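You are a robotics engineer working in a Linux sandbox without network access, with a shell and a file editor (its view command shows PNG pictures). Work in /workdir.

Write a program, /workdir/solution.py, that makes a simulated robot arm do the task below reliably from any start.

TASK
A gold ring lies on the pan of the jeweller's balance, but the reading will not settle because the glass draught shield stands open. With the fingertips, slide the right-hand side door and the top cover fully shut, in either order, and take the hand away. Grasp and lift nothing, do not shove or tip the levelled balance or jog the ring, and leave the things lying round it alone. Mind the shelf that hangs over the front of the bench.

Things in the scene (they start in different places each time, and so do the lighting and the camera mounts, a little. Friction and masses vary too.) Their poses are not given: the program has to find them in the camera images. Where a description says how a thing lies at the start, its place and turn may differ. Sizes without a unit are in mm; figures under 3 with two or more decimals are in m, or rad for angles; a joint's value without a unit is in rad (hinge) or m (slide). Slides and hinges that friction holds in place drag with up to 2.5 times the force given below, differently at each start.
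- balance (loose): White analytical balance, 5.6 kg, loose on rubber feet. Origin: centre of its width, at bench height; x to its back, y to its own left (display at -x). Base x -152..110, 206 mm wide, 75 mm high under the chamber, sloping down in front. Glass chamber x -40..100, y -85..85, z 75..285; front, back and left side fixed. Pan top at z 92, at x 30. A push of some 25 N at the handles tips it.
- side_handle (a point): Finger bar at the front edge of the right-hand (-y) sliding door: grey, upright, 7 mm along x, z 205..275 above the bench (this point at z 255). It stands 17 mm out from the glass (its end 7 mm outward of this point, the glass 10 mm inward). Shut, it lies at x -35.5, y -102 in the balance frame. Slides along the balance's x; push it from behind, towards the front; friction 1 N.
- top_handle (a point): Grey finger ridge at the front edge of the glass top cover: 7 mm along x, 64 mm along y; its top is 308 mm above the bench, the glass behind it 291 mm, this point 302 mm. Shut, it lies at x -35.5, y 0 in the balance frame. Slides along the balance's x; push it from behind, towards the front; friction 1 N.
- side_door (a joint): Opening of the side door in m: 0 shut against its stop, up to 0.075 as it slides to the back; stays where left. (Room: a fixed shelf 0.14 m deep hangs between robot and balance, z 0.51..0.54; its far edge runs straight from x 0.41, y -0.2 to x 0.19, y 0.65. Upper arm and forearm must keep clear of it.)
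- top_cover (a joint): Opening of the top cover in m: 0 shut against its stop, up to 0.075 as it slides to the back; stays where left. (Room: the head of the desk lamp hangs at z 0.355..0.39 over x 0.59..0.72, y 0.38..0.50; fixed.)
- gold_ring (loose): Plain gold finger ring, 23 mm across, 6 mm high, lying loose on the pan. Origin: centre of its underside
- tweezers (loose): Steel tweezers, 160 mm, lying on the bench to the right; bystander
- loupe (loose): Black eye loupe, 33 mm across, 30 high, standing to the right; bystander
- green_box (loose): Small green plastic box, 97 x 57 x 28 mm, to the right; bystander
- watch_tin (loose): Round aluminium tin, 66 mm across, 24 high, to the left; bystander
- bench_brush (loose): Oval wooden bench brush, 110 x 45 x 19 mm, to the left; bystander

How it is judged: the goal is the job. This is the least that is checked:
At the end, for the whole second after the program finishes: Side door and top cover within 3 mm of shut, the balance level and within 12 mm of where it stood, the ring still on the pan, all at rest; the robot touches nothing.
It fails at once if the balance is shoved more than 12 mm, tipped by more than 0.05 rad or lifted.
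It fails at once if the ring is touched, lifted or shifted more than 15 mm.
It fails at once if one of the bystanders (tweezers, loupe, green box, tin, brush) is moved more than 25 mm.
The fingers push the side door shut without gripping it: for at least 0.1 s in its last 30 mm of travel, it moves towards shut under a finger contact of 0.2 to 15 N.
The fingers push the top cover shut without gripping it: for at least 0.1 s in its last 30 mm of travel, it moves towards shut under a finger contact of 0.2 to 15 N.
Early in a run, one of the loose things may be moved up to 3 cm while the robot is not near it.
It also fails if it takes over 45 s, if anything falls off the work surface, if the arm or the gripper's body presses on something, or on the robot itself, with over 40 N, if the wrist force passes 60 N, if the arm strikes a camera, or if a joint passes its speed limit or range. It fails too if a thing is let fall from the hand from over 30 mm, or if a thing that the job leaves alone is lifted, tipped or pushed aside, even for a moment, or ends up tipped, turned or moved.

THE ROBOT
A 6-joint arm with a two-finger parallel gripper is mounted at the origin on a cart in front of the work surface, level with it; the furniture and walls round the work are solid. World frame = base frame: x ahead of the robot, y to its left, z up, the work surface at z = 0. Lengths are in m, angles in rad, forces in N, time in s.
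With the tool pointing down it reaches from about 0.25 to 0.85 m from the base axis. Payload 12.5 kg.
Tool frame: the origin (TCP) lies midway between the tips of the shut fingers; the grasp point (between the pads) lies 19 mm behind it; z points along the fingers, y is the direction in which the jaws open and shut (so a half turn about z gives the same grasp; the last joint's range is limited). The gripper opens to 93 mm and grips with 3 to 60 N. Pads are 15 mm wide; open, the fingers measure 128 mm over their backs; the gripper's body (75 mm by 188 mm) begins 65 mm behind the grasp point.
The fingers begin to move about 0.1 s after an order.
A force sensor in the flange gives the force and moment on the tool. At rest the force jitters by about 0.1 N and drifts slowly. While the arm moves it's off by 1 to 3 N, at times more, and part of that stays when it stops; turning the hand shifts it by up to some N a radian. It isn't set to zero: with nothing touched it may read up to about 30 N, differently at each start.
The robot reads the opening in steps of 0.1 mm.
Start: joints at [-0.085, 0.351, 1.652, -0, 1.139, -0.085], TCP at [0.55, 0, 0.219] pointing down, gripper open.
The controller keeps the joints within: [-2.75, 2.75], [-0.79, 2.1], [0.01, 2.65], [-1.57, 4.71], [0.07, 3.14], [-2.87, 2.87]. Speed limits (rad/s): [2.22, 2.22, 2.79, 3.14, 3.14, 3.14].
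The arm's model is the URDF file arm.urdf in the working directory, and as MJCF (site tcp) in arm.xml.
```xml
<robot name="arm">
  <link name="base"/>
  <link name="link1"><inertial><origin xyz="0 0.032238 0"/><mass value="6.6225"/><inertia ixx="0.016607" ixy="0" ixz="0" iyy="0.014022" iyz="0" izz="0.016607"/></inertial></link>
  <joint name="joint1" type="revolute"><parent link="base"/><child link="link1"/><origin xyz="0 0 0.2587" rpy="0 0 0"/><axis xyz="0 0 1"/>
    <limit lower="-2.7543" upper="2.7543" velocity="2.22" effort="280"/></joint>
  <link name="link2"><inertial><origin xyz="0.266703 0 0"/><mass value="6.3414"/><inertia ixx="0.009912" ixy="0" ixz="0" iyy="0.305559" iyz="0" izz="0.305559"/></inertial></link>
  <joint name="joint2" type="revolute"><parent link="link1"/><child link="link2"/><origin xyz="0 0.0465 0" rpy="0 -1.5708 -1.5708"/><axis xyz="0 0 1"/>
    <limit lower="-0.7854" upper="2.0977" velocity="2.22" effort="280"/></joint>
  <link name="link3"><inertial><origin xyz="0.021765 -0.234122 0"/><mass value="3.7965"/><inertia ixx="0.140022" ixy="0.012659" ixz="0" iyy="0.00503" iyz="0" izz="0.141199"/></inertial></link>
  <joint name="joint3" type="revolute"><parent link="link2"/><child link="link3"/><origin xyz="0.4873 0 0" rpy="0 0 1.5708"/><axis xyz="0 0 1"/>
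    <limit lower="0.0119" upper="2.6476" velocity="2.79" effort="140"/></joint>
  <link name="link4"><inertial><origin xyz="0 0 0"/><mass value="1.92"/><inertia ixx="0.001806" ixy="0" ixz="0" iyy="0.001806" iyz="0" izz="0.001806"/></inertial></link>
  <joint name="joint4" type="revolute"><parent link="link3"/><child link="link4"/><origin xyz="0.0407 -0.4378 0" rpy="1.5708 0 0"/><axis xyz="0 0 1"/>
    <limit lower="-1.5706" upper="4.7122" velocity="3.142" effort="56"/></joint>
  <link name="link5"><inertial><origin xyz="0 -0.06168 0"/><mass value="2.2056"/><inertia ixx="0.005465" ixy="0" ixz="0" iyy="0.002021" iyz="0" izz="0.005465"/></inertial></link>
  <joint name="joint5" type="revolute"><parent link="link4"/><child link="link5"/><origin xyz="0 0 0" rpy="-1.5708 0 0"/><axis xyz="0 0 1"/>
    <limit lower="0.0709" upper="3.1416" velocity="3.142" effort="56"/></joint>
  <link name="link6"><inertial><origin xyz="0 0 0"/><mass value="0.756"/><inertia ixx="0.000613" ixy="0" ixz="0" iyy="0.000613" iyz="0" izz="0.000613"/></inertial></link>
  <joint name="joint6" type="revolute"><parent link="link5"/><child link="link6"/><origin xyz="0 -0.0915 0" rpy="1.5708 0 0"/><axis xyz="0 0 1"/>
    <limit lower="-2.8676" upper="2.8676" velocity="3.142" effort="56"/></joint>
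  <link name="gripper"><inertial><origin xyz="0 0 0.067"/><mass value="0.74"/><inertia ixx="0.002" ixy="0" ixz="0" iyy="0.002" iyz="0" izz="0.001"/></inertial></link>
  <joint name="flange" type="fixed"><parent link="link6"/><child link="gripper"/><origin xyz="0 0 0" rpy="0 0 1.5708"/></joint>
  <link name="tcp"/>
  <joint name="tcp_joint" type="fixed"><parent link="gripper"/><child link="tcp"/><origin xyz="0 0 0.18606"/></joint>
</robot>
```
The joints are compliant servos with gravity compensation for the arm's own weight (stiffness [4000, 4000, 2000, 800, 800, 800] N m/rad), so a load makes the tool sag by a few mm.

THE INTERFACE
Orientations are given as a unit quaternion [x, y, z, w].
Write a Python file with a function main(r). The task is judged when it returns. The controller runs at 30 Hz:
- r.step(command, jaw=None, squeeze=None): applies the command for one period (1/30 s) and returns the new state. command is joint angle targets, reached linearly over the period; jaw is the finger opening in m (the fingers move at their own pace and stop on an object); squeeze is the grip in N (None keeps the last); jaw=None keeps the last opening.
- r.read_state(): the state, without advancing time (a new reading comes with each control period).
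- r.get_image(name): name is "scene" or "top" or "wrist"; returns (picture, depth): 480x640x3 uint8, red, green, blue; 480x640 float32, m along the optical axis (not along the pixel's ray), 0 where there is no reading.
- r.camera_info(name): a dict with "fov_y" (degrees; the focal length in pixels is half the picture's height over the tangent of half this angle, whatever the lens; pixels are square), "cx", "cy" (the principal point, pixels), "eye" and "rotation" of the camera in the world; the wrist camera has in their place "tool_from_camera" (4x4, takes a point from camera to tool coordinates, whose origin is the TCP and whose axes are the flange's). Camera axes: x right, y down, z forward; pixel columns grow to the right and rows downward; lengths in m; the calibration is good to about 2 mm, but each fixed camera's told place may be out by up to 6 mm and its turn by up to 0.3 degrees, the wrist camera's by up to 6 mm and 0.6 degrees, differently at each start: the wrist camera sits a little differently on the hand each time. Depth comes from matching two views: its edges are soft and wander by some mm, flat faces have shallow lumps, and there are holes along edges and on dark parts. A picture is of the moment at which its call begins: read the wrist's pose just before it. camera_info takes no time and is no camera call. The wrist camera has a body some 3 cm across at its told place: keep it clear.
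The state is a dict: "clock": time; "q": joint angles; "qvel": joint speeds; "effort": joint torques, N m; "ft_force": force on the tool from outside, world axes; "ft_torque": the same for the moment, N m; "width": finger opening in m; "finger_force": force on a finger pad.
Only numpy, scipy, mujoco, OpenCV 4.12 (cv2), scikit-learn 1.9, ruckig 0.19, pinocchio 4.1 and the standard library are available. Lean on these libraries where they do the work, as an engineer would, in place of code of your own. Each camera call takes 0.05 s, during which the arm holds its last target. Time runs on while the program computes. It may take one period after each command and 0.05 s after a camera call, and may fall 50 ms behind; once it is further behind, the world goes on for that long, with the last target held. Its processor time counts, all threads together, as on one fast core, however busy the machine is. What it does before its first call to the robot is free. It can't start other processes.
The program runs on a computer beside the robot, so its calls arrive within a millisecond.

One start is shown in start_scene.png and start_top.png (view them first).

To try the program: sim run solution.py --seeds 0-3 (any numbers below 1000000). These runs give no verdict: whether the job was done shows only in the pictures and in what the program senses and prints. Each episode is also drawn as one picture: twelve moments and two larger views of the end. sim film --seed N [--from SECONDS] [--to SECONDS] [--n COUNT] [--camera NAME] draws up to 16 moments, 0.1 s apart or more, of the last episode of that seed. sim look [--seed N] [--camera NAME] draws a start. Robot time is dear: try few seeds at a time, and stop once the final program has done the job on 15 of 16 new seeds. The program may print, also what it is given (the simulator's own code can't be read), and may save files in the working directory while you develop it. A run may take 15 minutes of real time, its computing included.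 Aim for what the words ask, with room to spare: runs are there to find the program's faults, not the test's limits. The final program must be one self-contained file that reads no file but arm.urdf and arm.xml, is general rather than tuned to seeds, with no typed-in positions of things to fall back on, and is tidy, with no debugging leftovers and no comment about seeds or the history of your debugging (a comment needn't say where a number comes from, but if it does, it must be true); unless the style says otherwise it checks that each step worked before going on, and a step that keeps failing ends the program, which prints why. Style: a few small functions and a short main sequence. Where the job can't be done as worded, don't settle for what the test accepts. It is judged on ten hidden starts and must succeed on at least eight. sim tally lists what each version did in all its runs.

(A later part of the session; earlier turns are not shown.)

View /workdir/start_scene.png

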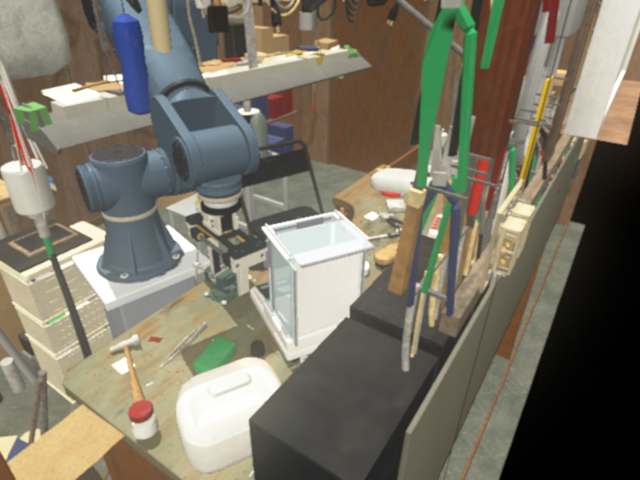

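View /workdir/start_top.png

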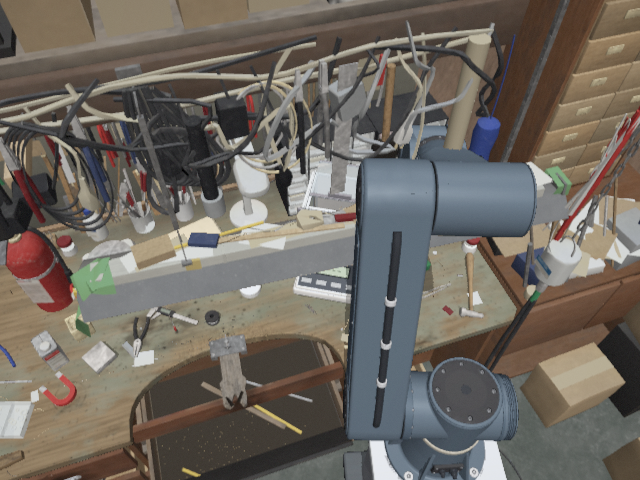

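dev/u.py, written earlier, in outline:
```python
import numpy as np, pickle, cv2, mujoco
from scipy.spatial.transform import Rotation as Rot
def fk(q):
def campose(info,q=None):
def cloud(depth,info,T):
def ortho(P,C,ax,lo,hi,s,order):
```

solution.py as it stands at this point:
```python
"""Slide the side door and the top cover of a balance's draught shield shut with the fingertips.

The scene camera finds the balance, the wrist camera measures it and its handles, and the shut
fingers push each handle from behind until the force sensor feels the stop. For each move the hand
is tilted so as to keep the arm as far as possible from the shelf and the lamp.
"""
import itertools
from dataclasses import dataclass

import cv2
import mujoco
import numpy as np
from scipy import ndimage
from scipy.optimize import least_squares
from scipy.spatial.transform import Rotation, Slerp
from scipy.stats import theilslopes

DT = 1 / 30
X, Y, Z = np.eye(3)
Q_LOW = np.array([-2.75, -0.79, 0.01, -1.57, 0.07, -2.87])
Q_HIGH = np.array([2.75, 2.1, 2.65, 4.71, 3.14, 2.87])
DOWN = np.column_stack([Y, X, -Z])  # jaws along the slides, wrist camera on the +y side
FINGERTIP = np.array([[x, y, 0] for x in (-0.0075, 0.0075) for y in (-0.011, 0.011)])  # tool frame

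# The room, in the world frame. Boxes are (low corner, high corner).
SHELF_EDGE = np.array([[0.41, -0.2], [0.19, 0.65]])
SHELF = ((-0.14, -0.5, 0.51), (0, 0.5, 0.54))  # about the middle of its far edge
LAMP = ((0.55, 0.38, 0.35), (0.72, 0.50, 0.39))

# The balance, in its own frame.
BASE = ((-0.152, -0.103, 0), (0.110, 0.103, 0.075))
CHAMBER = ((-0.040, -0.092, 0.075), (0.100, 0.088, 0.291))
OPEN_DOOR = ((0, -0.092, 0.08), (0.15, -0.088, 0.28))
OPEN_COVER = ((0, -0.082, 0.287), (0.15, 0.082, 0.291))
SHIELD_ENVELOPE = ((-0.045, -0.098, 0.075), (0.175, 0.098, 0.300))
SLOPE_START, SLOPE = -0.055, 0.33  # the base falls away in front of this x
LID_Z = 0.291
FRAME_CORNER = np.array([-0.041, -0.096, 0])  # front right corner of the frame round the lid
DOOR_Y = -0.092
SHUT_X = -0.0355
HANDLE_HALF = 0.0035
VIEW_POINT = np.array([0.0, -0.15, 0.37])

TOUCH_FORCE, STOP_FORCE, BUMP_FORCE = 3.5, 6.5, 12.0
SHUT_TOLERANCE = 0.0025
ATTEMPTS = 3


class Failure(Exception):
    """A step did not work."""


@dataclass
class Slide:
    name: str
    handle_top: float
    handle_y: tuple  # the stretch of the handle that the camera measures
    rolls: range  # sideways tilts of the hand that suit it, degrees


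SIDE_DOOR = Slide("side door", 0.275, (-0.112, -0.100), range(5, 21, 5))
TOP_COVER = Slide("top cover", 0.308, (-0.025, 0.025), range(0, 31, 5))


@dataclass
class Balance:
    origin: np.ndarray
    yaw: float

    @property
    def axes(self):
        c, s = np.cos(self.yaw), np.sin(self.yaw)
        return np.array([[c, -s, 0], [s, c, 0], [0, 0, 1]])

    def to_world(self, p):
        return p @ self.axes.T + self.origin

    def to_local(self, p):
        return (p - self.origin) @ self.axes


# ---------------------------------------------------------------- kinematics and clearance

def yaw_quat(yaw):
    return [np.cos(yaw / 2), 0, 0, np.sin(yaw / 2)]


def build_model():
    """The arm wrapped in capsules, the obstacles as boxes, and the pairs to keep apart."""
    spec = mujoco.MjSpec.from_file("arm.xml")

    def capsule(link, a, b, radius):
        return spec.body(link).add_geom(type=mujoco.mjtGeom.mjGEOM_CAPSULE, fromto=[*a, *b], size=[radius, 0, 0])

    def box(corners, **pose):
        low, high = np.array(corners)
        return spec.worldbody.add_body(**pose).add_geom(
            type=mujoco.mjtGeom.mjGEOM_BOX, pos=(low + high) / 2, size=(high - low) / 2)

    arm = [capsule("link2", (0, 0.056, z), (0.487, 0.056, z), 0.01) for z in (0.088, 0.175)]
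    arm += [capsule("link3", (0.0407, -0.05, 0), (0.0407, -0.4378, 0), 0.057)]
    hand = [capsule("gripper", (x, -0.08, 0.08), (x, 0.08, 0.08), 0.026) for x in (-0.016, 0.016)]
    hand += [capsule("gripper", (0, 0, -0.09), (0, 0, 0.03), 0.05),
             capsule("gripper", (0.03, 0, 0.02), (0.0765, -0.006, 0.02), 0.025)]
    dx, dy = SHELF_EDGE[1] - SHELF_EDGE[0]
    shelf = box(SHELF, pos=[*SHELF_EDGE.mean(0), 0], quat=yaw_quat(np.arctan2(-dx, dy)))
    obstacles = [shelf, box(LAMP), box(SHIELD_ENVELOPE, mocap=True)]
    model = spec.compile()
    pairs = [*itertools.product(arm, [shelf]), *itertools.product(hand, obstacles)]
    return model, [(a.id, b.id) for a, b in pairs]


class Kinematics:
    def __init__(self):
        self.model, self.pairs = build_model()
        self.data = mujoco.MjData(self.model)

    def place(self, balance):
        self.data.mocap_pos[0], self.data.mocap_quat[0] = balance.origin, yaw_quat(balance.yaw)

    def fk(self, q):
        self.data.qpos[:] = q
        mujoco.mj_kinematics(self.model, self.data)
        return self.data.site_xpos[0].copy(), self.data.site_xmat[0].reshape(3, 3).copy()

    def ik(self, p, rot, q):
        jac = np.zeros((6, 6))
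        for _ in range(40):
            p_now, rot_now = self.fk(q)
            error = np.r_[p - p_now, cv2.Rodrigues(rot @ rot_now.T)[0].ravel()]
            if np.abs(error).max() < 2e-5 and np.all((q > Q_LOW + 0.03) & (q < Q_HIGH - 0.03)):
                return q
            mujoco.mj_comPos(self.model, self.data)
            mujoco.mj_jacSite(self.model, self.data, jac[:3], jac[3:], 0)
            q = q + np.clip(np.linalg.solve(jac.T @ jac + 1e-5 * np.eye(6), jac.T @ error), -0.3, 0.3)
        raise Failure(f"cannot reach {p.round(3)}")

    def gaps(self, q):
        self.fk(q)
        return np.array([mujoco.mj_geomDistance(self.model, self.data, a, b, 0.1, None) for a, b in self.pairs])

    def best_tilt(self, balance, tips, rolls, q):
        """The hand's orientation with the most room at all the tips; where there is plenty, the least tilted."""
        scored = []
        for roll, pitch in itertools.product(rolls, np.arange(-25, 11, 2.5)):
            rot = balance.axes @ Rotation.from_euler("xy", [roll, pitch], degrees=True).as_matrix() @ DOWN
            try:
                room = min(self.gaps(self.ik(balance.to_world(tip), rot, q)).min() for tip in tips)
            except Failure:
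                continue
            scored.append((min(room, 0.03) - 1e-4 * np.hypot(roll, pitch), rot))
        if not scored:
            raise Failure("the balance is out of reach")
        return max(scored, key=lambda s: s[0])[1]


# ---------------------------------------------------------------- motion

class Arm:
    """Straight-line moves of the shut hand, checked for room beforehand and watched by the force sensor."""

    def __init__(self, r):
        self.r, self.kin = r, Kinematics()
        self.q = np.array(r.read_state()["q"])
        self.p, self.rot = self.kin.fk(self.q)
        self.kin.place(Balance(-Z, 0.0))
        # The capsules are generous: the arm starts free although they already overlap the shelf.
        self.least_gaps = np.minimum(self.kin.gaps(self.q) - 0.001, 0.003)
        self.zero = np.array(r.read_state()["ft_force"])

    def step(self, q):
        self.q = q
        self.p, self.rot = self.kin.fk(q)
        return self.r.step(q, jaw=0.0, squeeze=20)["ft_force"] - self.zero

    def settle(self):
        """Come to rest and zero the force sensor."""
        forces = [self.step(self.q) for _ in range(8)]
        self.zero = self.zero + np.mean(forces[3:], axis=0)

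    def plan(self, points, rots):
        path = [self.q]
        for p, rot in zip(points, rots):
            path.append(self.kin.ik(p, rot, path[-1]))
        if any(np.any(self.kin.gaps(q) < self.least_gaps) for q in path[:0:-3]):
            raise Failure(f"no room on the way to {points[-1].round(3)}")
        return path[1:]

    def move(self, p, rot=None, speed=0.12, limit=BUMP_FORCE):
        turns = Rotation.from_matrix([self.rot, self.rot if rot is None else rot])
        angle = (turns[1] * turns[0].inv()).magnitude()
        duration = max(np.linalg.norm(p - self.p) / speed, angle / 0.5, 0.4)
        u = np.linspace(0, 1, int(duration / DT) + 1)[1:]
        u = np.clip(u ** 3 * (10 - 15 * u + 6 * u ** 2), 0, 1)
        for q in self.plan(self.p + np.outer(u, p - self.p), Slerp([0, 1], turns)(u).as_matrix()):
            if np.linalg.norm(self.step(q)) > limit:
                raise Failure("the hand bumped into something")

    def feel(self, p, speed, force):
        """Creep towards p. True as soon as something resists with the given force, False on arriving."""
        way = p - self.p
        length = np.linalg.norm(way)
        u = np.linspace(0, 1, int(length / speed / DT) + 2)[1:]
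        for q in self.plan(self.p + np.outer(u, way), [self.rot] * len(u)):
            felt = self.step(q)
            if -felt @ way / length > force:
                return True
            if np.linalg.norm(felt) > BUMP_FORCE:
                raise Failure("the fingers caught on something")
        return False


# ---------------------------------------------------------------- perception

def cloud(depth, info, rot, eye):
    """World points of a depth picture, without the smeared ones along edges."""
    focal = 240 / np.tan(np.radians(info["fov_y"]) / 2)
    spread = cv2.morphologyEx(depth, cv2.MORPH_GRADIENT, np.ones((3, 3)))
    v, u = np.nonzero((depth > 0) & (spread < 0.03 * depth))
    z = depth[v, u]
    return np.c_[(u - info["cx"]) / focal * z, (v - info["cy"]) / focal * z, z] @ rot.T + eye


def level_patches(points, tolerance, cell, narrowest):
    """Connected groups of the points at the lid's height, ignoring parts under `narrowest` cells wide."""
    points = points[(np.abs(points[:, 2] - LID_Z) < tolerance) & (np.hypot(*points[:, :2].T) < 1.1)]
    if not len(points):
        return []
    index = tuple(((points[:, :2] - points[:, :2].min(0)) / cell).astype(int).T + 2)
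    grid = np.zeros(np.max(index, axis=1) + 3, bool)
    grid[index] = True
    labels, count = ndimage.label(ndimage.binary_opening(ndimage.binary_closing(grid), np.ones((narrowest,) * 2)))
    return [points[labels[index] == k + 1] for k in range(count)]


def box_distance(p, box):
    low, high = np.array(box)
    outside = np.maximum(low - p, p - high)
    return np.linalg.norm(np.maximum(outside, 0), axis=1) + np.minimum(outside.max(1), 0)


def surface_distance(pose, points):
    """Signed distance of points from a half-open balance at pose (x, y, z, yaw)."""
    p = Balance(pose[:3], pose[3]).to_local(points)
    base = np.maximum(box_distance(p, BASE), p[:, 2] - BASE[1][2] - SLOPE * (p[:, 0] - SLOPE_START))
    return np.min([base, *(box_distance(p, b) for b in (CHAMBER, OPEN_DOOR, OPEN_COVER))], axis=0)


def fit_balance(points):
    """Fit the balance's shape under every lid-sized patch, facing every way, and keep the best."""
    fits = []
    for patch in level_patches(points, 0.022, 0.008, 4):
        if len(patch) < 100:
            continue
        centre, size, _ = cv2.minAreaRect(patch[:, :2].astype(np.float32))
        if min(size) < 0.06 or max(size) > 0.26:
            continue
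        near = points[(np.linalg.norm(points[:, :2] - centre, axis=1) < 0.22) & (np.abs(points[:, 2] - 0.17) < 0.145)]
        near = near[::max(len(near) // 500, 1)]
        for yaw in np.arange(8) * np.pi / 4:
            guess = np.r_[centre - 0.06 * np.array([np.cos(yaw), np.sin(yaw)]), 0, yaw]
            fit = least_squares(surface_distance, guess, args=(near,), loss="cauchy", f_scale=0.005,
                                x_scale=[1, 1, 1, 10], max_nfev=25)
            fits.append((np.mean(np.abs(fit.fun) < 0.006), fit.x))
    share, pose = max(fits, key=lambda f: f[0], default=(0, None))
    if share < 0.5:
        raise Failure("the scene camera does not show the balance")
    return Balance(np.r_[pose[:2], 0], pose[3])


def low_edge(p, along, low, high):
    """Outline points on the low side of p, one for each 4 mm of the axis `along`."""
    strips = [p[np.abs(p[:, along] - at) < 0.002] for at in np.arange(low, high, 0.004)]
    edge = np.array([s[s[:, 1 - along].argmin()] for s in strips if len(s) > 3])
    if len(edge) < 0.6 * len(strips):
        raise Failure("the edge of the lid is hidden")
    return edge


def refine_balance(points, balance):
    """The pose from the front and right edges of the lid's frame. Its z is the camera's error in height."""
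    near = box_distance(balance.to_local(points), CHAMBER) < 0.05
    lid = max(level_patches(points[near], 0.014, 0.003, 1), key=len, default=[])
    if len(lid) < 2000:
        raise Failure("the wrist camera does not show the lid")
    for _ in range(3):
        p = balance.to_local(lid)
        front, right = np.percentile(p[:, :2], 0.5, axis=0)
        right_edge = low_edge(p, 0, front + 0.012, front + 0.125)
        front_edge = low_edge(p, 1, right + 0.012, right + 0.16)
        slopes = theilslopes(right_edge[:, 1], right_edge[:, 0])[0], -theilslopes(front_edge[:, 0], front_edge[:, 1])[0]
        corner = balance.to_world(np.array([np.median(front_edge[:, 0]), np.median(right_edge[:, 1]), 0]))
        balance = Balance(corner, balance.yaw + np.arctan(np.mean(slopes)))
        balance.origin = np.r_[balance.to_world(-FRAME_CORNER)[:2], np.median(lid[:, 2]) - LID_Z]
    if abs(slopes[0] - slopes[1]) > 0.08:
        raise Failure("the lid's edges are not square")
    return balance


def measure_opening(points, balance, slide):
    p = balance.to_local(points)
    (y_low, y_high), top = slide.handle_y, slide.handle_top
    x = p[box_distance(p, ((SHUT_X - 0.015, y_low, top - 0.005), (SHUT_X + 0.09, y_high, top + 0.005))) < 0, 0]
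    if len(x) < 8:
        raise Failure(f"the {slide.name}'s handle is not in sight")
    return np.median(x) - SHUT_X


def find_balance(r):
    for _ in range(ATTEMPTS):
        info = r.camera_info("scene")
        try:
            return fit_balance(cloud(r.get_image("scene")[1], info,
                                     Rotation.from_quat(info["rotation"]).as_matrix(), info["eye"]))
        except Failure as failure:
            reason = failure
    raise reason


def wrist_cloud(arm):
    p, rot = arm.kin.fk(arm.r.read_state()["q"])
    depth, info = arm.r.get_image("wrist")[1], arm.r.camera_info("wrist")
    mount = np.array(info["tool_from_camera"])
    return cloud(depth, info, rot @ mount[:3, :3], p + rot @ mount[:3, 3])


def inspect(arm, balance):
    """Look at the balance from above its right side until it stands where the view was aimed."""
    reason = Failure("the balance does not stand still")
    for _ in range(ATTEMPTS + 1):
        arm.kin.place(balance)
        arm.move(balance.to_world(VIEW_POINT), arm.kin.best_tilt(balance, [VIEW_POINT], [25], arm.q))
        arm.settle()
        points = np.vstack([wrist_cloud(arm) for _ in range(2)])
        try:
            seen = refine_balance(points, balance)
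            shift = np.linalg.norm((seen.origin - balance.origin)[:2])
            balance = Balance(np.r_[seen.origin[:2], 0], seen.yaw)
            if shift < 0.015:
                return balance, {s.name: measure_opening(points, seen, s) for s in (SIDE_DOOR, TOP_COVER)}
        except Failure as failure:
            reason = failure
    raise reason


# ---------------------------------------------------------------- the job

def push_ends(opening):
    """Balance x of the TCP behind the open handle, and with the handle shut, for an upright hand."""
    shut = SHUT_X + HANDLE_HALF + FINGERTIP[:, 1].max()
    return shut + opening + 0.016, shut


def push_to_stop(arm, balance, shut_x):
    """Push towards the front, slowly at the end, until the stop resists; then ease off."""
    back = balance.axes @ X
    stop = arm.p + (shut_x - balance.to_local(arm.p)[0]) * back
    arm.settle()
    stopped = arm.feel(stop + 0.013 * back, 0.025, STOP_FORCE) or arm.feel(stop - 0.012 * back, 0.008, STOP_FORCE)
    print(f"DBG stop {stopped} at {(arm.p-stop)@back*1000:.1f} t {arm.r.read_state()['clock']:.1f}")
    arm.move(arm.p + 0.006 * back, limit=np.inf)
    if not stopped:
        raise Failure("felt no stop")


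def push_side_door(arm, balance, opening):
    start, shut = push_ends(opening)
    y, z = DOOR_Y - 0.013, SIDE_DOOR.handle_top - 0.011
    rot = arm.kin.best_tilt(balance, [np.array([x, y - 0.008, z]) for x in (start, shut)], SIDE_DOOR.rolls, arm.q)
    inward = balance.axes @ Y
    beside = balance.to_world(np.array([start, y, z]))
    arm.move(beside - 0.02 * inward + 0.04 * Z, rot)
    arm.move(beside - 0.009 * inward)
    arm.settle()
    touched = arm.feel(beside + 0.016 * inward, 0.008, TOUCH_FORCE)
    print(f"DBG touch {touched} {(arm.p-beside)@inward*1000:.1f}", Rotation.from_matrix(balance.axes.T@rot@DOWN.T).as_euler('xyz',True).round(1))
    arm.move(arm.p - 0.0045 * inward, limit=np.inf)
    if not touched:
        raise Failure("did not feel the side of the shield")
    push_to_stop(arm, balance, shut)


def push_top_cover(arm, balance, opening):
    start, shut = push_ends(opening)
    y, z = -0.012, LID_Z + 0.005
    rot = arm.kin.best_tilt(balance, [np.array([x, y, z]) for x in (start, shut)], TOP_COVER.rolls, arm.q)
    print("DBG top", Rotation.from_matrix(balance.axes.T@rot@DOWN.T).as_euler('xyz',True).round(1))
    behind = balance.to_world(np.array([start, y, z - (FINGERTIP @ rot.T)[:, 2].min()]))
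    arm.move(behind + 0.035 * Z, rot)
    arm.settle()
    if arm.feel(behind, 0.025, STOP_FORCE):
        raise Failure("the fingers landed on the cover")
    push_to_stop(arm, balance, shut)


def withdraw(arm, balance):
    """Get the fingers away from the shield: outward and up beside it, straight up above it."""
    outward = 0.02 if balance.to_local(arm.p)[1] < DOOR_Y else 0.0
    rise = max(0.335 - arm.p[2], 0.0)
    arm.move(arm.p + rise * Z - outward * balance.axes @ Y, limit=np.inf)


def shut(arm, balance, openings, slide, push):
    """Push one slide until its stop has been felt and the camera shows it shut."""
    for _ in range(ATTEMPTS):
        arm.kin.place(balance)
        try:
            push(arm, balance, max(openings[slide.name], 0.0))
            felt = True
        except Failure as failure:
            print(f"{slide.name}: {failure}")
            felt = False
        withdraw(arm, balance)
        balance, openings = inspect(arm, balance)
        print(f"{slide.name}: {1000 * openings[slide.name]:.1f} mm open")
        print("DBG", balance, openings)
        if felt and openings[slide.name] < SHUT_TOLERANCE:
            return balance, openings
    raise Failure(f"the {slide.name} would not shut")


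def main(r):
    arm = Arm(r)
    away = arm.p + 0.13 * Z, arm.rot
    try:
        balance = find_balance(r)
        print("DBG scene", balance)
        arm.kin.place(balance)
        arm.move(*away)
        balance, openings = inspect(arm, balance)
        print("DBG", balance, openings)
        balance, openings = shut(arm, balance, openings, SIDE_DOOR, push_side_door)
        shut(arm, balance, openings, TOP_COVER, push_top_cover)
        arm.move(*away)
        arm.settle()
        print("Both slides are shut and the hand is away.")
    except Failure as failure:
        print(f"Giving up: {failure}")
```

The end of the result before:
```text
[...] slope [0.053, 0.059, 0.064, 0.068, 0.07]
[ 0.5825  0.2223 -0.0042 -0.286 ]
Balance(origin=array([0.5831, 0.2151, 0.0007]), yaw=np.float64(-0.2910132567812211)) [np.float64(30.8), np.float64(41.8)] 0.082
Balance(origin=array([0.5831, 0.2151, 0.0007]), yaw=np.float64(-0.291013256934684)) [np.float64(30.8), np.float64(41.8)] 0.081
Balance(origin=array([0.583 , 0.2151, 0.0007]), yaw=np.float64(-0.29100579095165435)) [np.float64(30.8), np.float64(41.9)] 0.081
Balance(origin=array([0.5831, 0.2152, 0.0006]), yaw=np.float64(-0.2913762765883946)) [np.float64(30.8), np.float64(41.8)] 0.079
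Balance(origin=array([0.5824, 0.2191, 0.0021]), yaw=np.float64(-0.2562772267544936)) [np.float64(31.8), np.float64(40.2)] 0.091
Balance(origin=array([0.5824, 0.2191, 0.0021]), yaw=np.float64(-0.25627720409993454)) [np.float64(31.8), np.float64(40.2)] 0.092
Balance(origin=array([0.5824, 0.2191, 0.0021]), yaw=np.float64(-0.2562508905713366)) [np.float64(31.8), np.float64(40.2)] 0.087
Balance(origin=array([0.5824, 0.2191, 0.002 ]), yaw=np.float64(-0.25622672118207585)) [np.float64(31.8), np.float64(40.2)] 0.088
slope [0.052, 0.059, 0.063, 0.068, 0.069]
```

```bash
cd /workdir; python - <<'E'
s=open('solution.py').read()
s=s.replace('(0, 0.056, z), (0.487, 0.056, z), 0.01) for z in (0.088, 0.175)','(0, 0.026, z), (0.487, 0.026, z), 0.04) for z in (0.10, 0.165)')
s=s.replace('-0.055, 0.33','-0.06, 0.22').replace('[VIEW_POINT], [25]','[VIEW_POINT], [30]')
s=s.replace('''        return self.r.step(q, jaw=0.0, squeeze=20)["ft_force"] - self.zero
''','''        st = self.r.step(q, jaw=0.0, squeeze=20)
        LOG.append((st, q, self.zero))  # DBG
        return st["ft_force"] - self.zero
''').replace('ATTEMPTS = 3\n','ATTEMPTS = 3\nLOG = []  # DBG\n')
s+='''    import pickle; pickle.dump((LOG, r.get_image("wrist")), open("dev/l%d.pkl" % (r.camera_info("scene")["eye"][0]*1e6), "wb"))  # DBG
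    print("DBG gaps", (np.min([arm.kin.gaps(l[0]["q"]) for l in LOG[60:]], 0)*1000).round())
'''
open('solution.py','w').write(s)
E
sim run solution.py --seeds 0-1; ls -t dev | head -3
```

```text
seed 0: ran (26.48 s, 0.75 s of it while the program computed)
  peaks (forces smoothed over 0.04 s; joint_speed as a share of its limit): {'wrist_N': 6.8, 'joint_speed': 0.37}
  printed:
    DBG scene Balance(origin=array([0.50413476, 0.28825964, 0.        ]), yaw=np.float64(-0.013795413167334611))
    DBG Balance(origin=array([0.50397145, 0.28644758, 0.        ]), yaw=np.float64(0.014828358153376787)) {'side door': np.float64(0.04413279485936694), 'top cover': np.float64(0.06277997321367765)}
    DBG touch True 8.3 [5. 5. 0.]
    DBG stop True at -1.9 t 11.2
    side door: -2.5 mm open
    DBG Balance(origin=array([0.50423391, 0.28625473, 0.        ]), yaw=np.float64(0.013342539395951378)) {'side door': np.float64(-0.002462196389518133), 'top cover': np.float64(0.062416337099765996)}
    DBG top [5. 0. 0.]
    DBG stop True at 0.2 t 21.1
    top cover: -2.4 mm open
    DBG Balance(origin=array([0.50387619, 0.28632947, 0.        ]), yaw=np.float64(0.01238585929541473)) {'side door': np.float64(-0.001894380978792555), 'top cover': np.float64(-0.002375448961074486)}
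    Both slides are shut and the hand is away.
    DBG gaps [ 10.   2.   6.  70. 100.  39.  67.  72.  35.  86.  83.  69. 100.  64.
     100.]
seed 1: ran (24.22 s, 0.72 s of it while the program computed)
  peaks (forces smoothed over 0.04 s; joint_speed as a share of its limit): {'wrist_N': 6.85, 'joint_speed': 0.33}
  printed:
    DBG scene Balance(origin=array([0.5202469 , 0.35175375, 0.        ]), yaw=np.float64(0.27025677861669534))
    DBG Balance(origin=array([0.51061215, 0.34902299, 0.        ]), yaw=np.float64(0.2847711449066791)) {'side door': np.float64(0.04509691530401955), 'top cover': np.float64(0.02734193348329738)}
    DBG touch True 7.0 [ 5.  -2.5 -0. ]
    DBG stop True at 6.4 t 10.7
    side door: -3.2 mm open
    DBG Balance(origin=array([0.51028055, 0.34846819, 0.        ]), yaw=np.float64(0.28763620608063073)) {'side door': np.float64(-0.00319185278898923), 'top cover': np.float64(0.028109744493685)}
    DBG top [20. -5.  0.]
    DBG stop True at 7.1 t 18.4
    top cover: -2.2 mm open
    DBG Balance(origin=array([0.50980437, 0.34824483, 0.        ]), yaw=np.float64(0.28302334000560164)) {'side door': np.float64(-0.001999356103524204), 'top cover': np.float64(-0.0022061310684526048)}
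    Both slides are shut and the hand is away.
    DBG gaps [  7.   2.  11.  92.  40.  43.  99.  16.  39. 100.  57.  69. 100.  49.
     100.]
seed 0 drawn, picture: /workdir/pics/film_9_0.png
seed 1 drawn, picture: /workdir/pics/film_9_1.png
2 run
l1227724.pkl
l1243895.pkl
t2.py
```

View /workdir/pics/film_9_1.png

```bash
cd /workdir/dev; cat > v7.py <<'E'
from u import *
import sys
ims=[];fin=[]
for f in sys.argv[1:]:
    L,(c,z)=pickle.load(open(f,'rb'));im=np.full((300,1800,3),255,np.uint8)
    t=np.array([l[0]['clock'] for l in L]);F=np.array([l[0]['ft_force']-l[2] for l in L])
    q=np.array([l[0]['q'] for l in L]);v=np.array([l[0]['qvel'] for l in L]);a=np.gradient(v,axis=0)*30;res=[]
    for k,l in enumerate(L):
        dd.qpos[:]=q[k];dd.qvel[:]=v[k];dd.qacc[:]=a[k];mujoco.mj_inverse(m,dd);res.append(l[0]['effort']-dd.qfrc_inverse)
    res=np.array(res)
    for y in(-10,-5,0,5,10):
        cv2.line(im,(0,80-y*6),(1800,80-y*6),(210,210,210));cv2.line(im,(0,220-y*6),(1800,220-y*6),(210,210,210))
    for s in range(0,30,2):cv2.putText(im,str(s),(s*60,155),0,.4,0)
    for j,col in enumerate([(0,0,255),(0,160,0),(255,0,0)]):
        cv2.polylines(im,[np.c_[t*60,80-F[:,j]*6].astype(np.int32)],False,col)
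        cv2.polylines(im,[np.c_[t*60,220-res[:,j]*6].astype(np.int32)],False,col)
    ims.append(im);print(f,abs(res).max(0).round(1),np.linalg.norm(F,axis=1).max().round(1))
cv2.imwrite('o.png',np.vstack(ims[:6]))
E
python v7.py l1227724.pkl l1243895.pkl
```

View /workdir/dev/o.png

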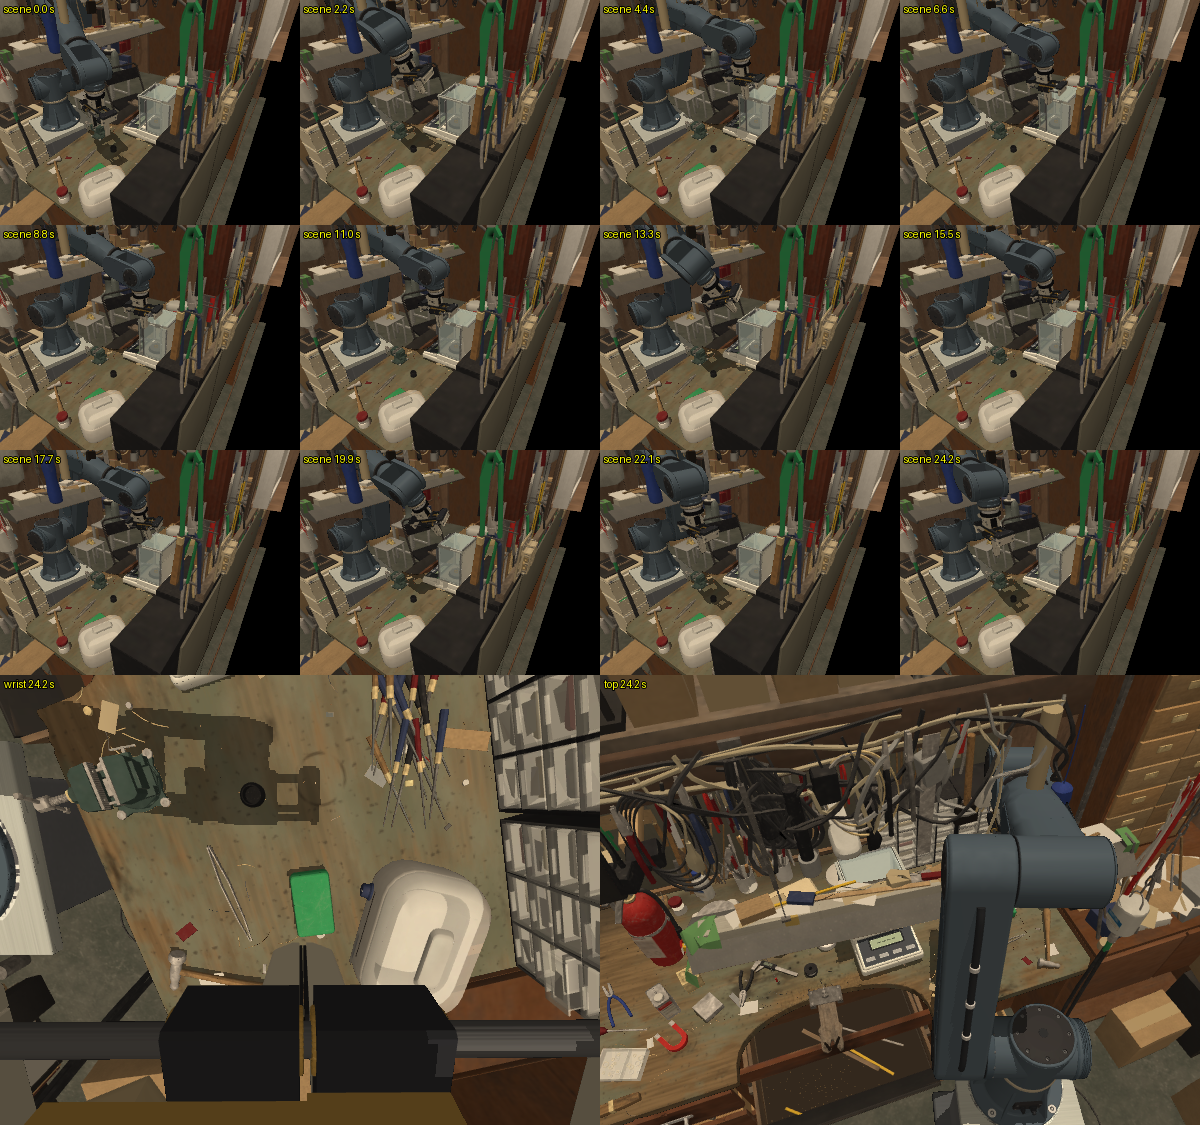

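```text
l1227724.pkl [15.8  9.9  5.4  2.9  2.2  2.7] 8.0
l1243895.pkl [11.9  7.9  5.   3.   2.2  2.8] 8.6
```

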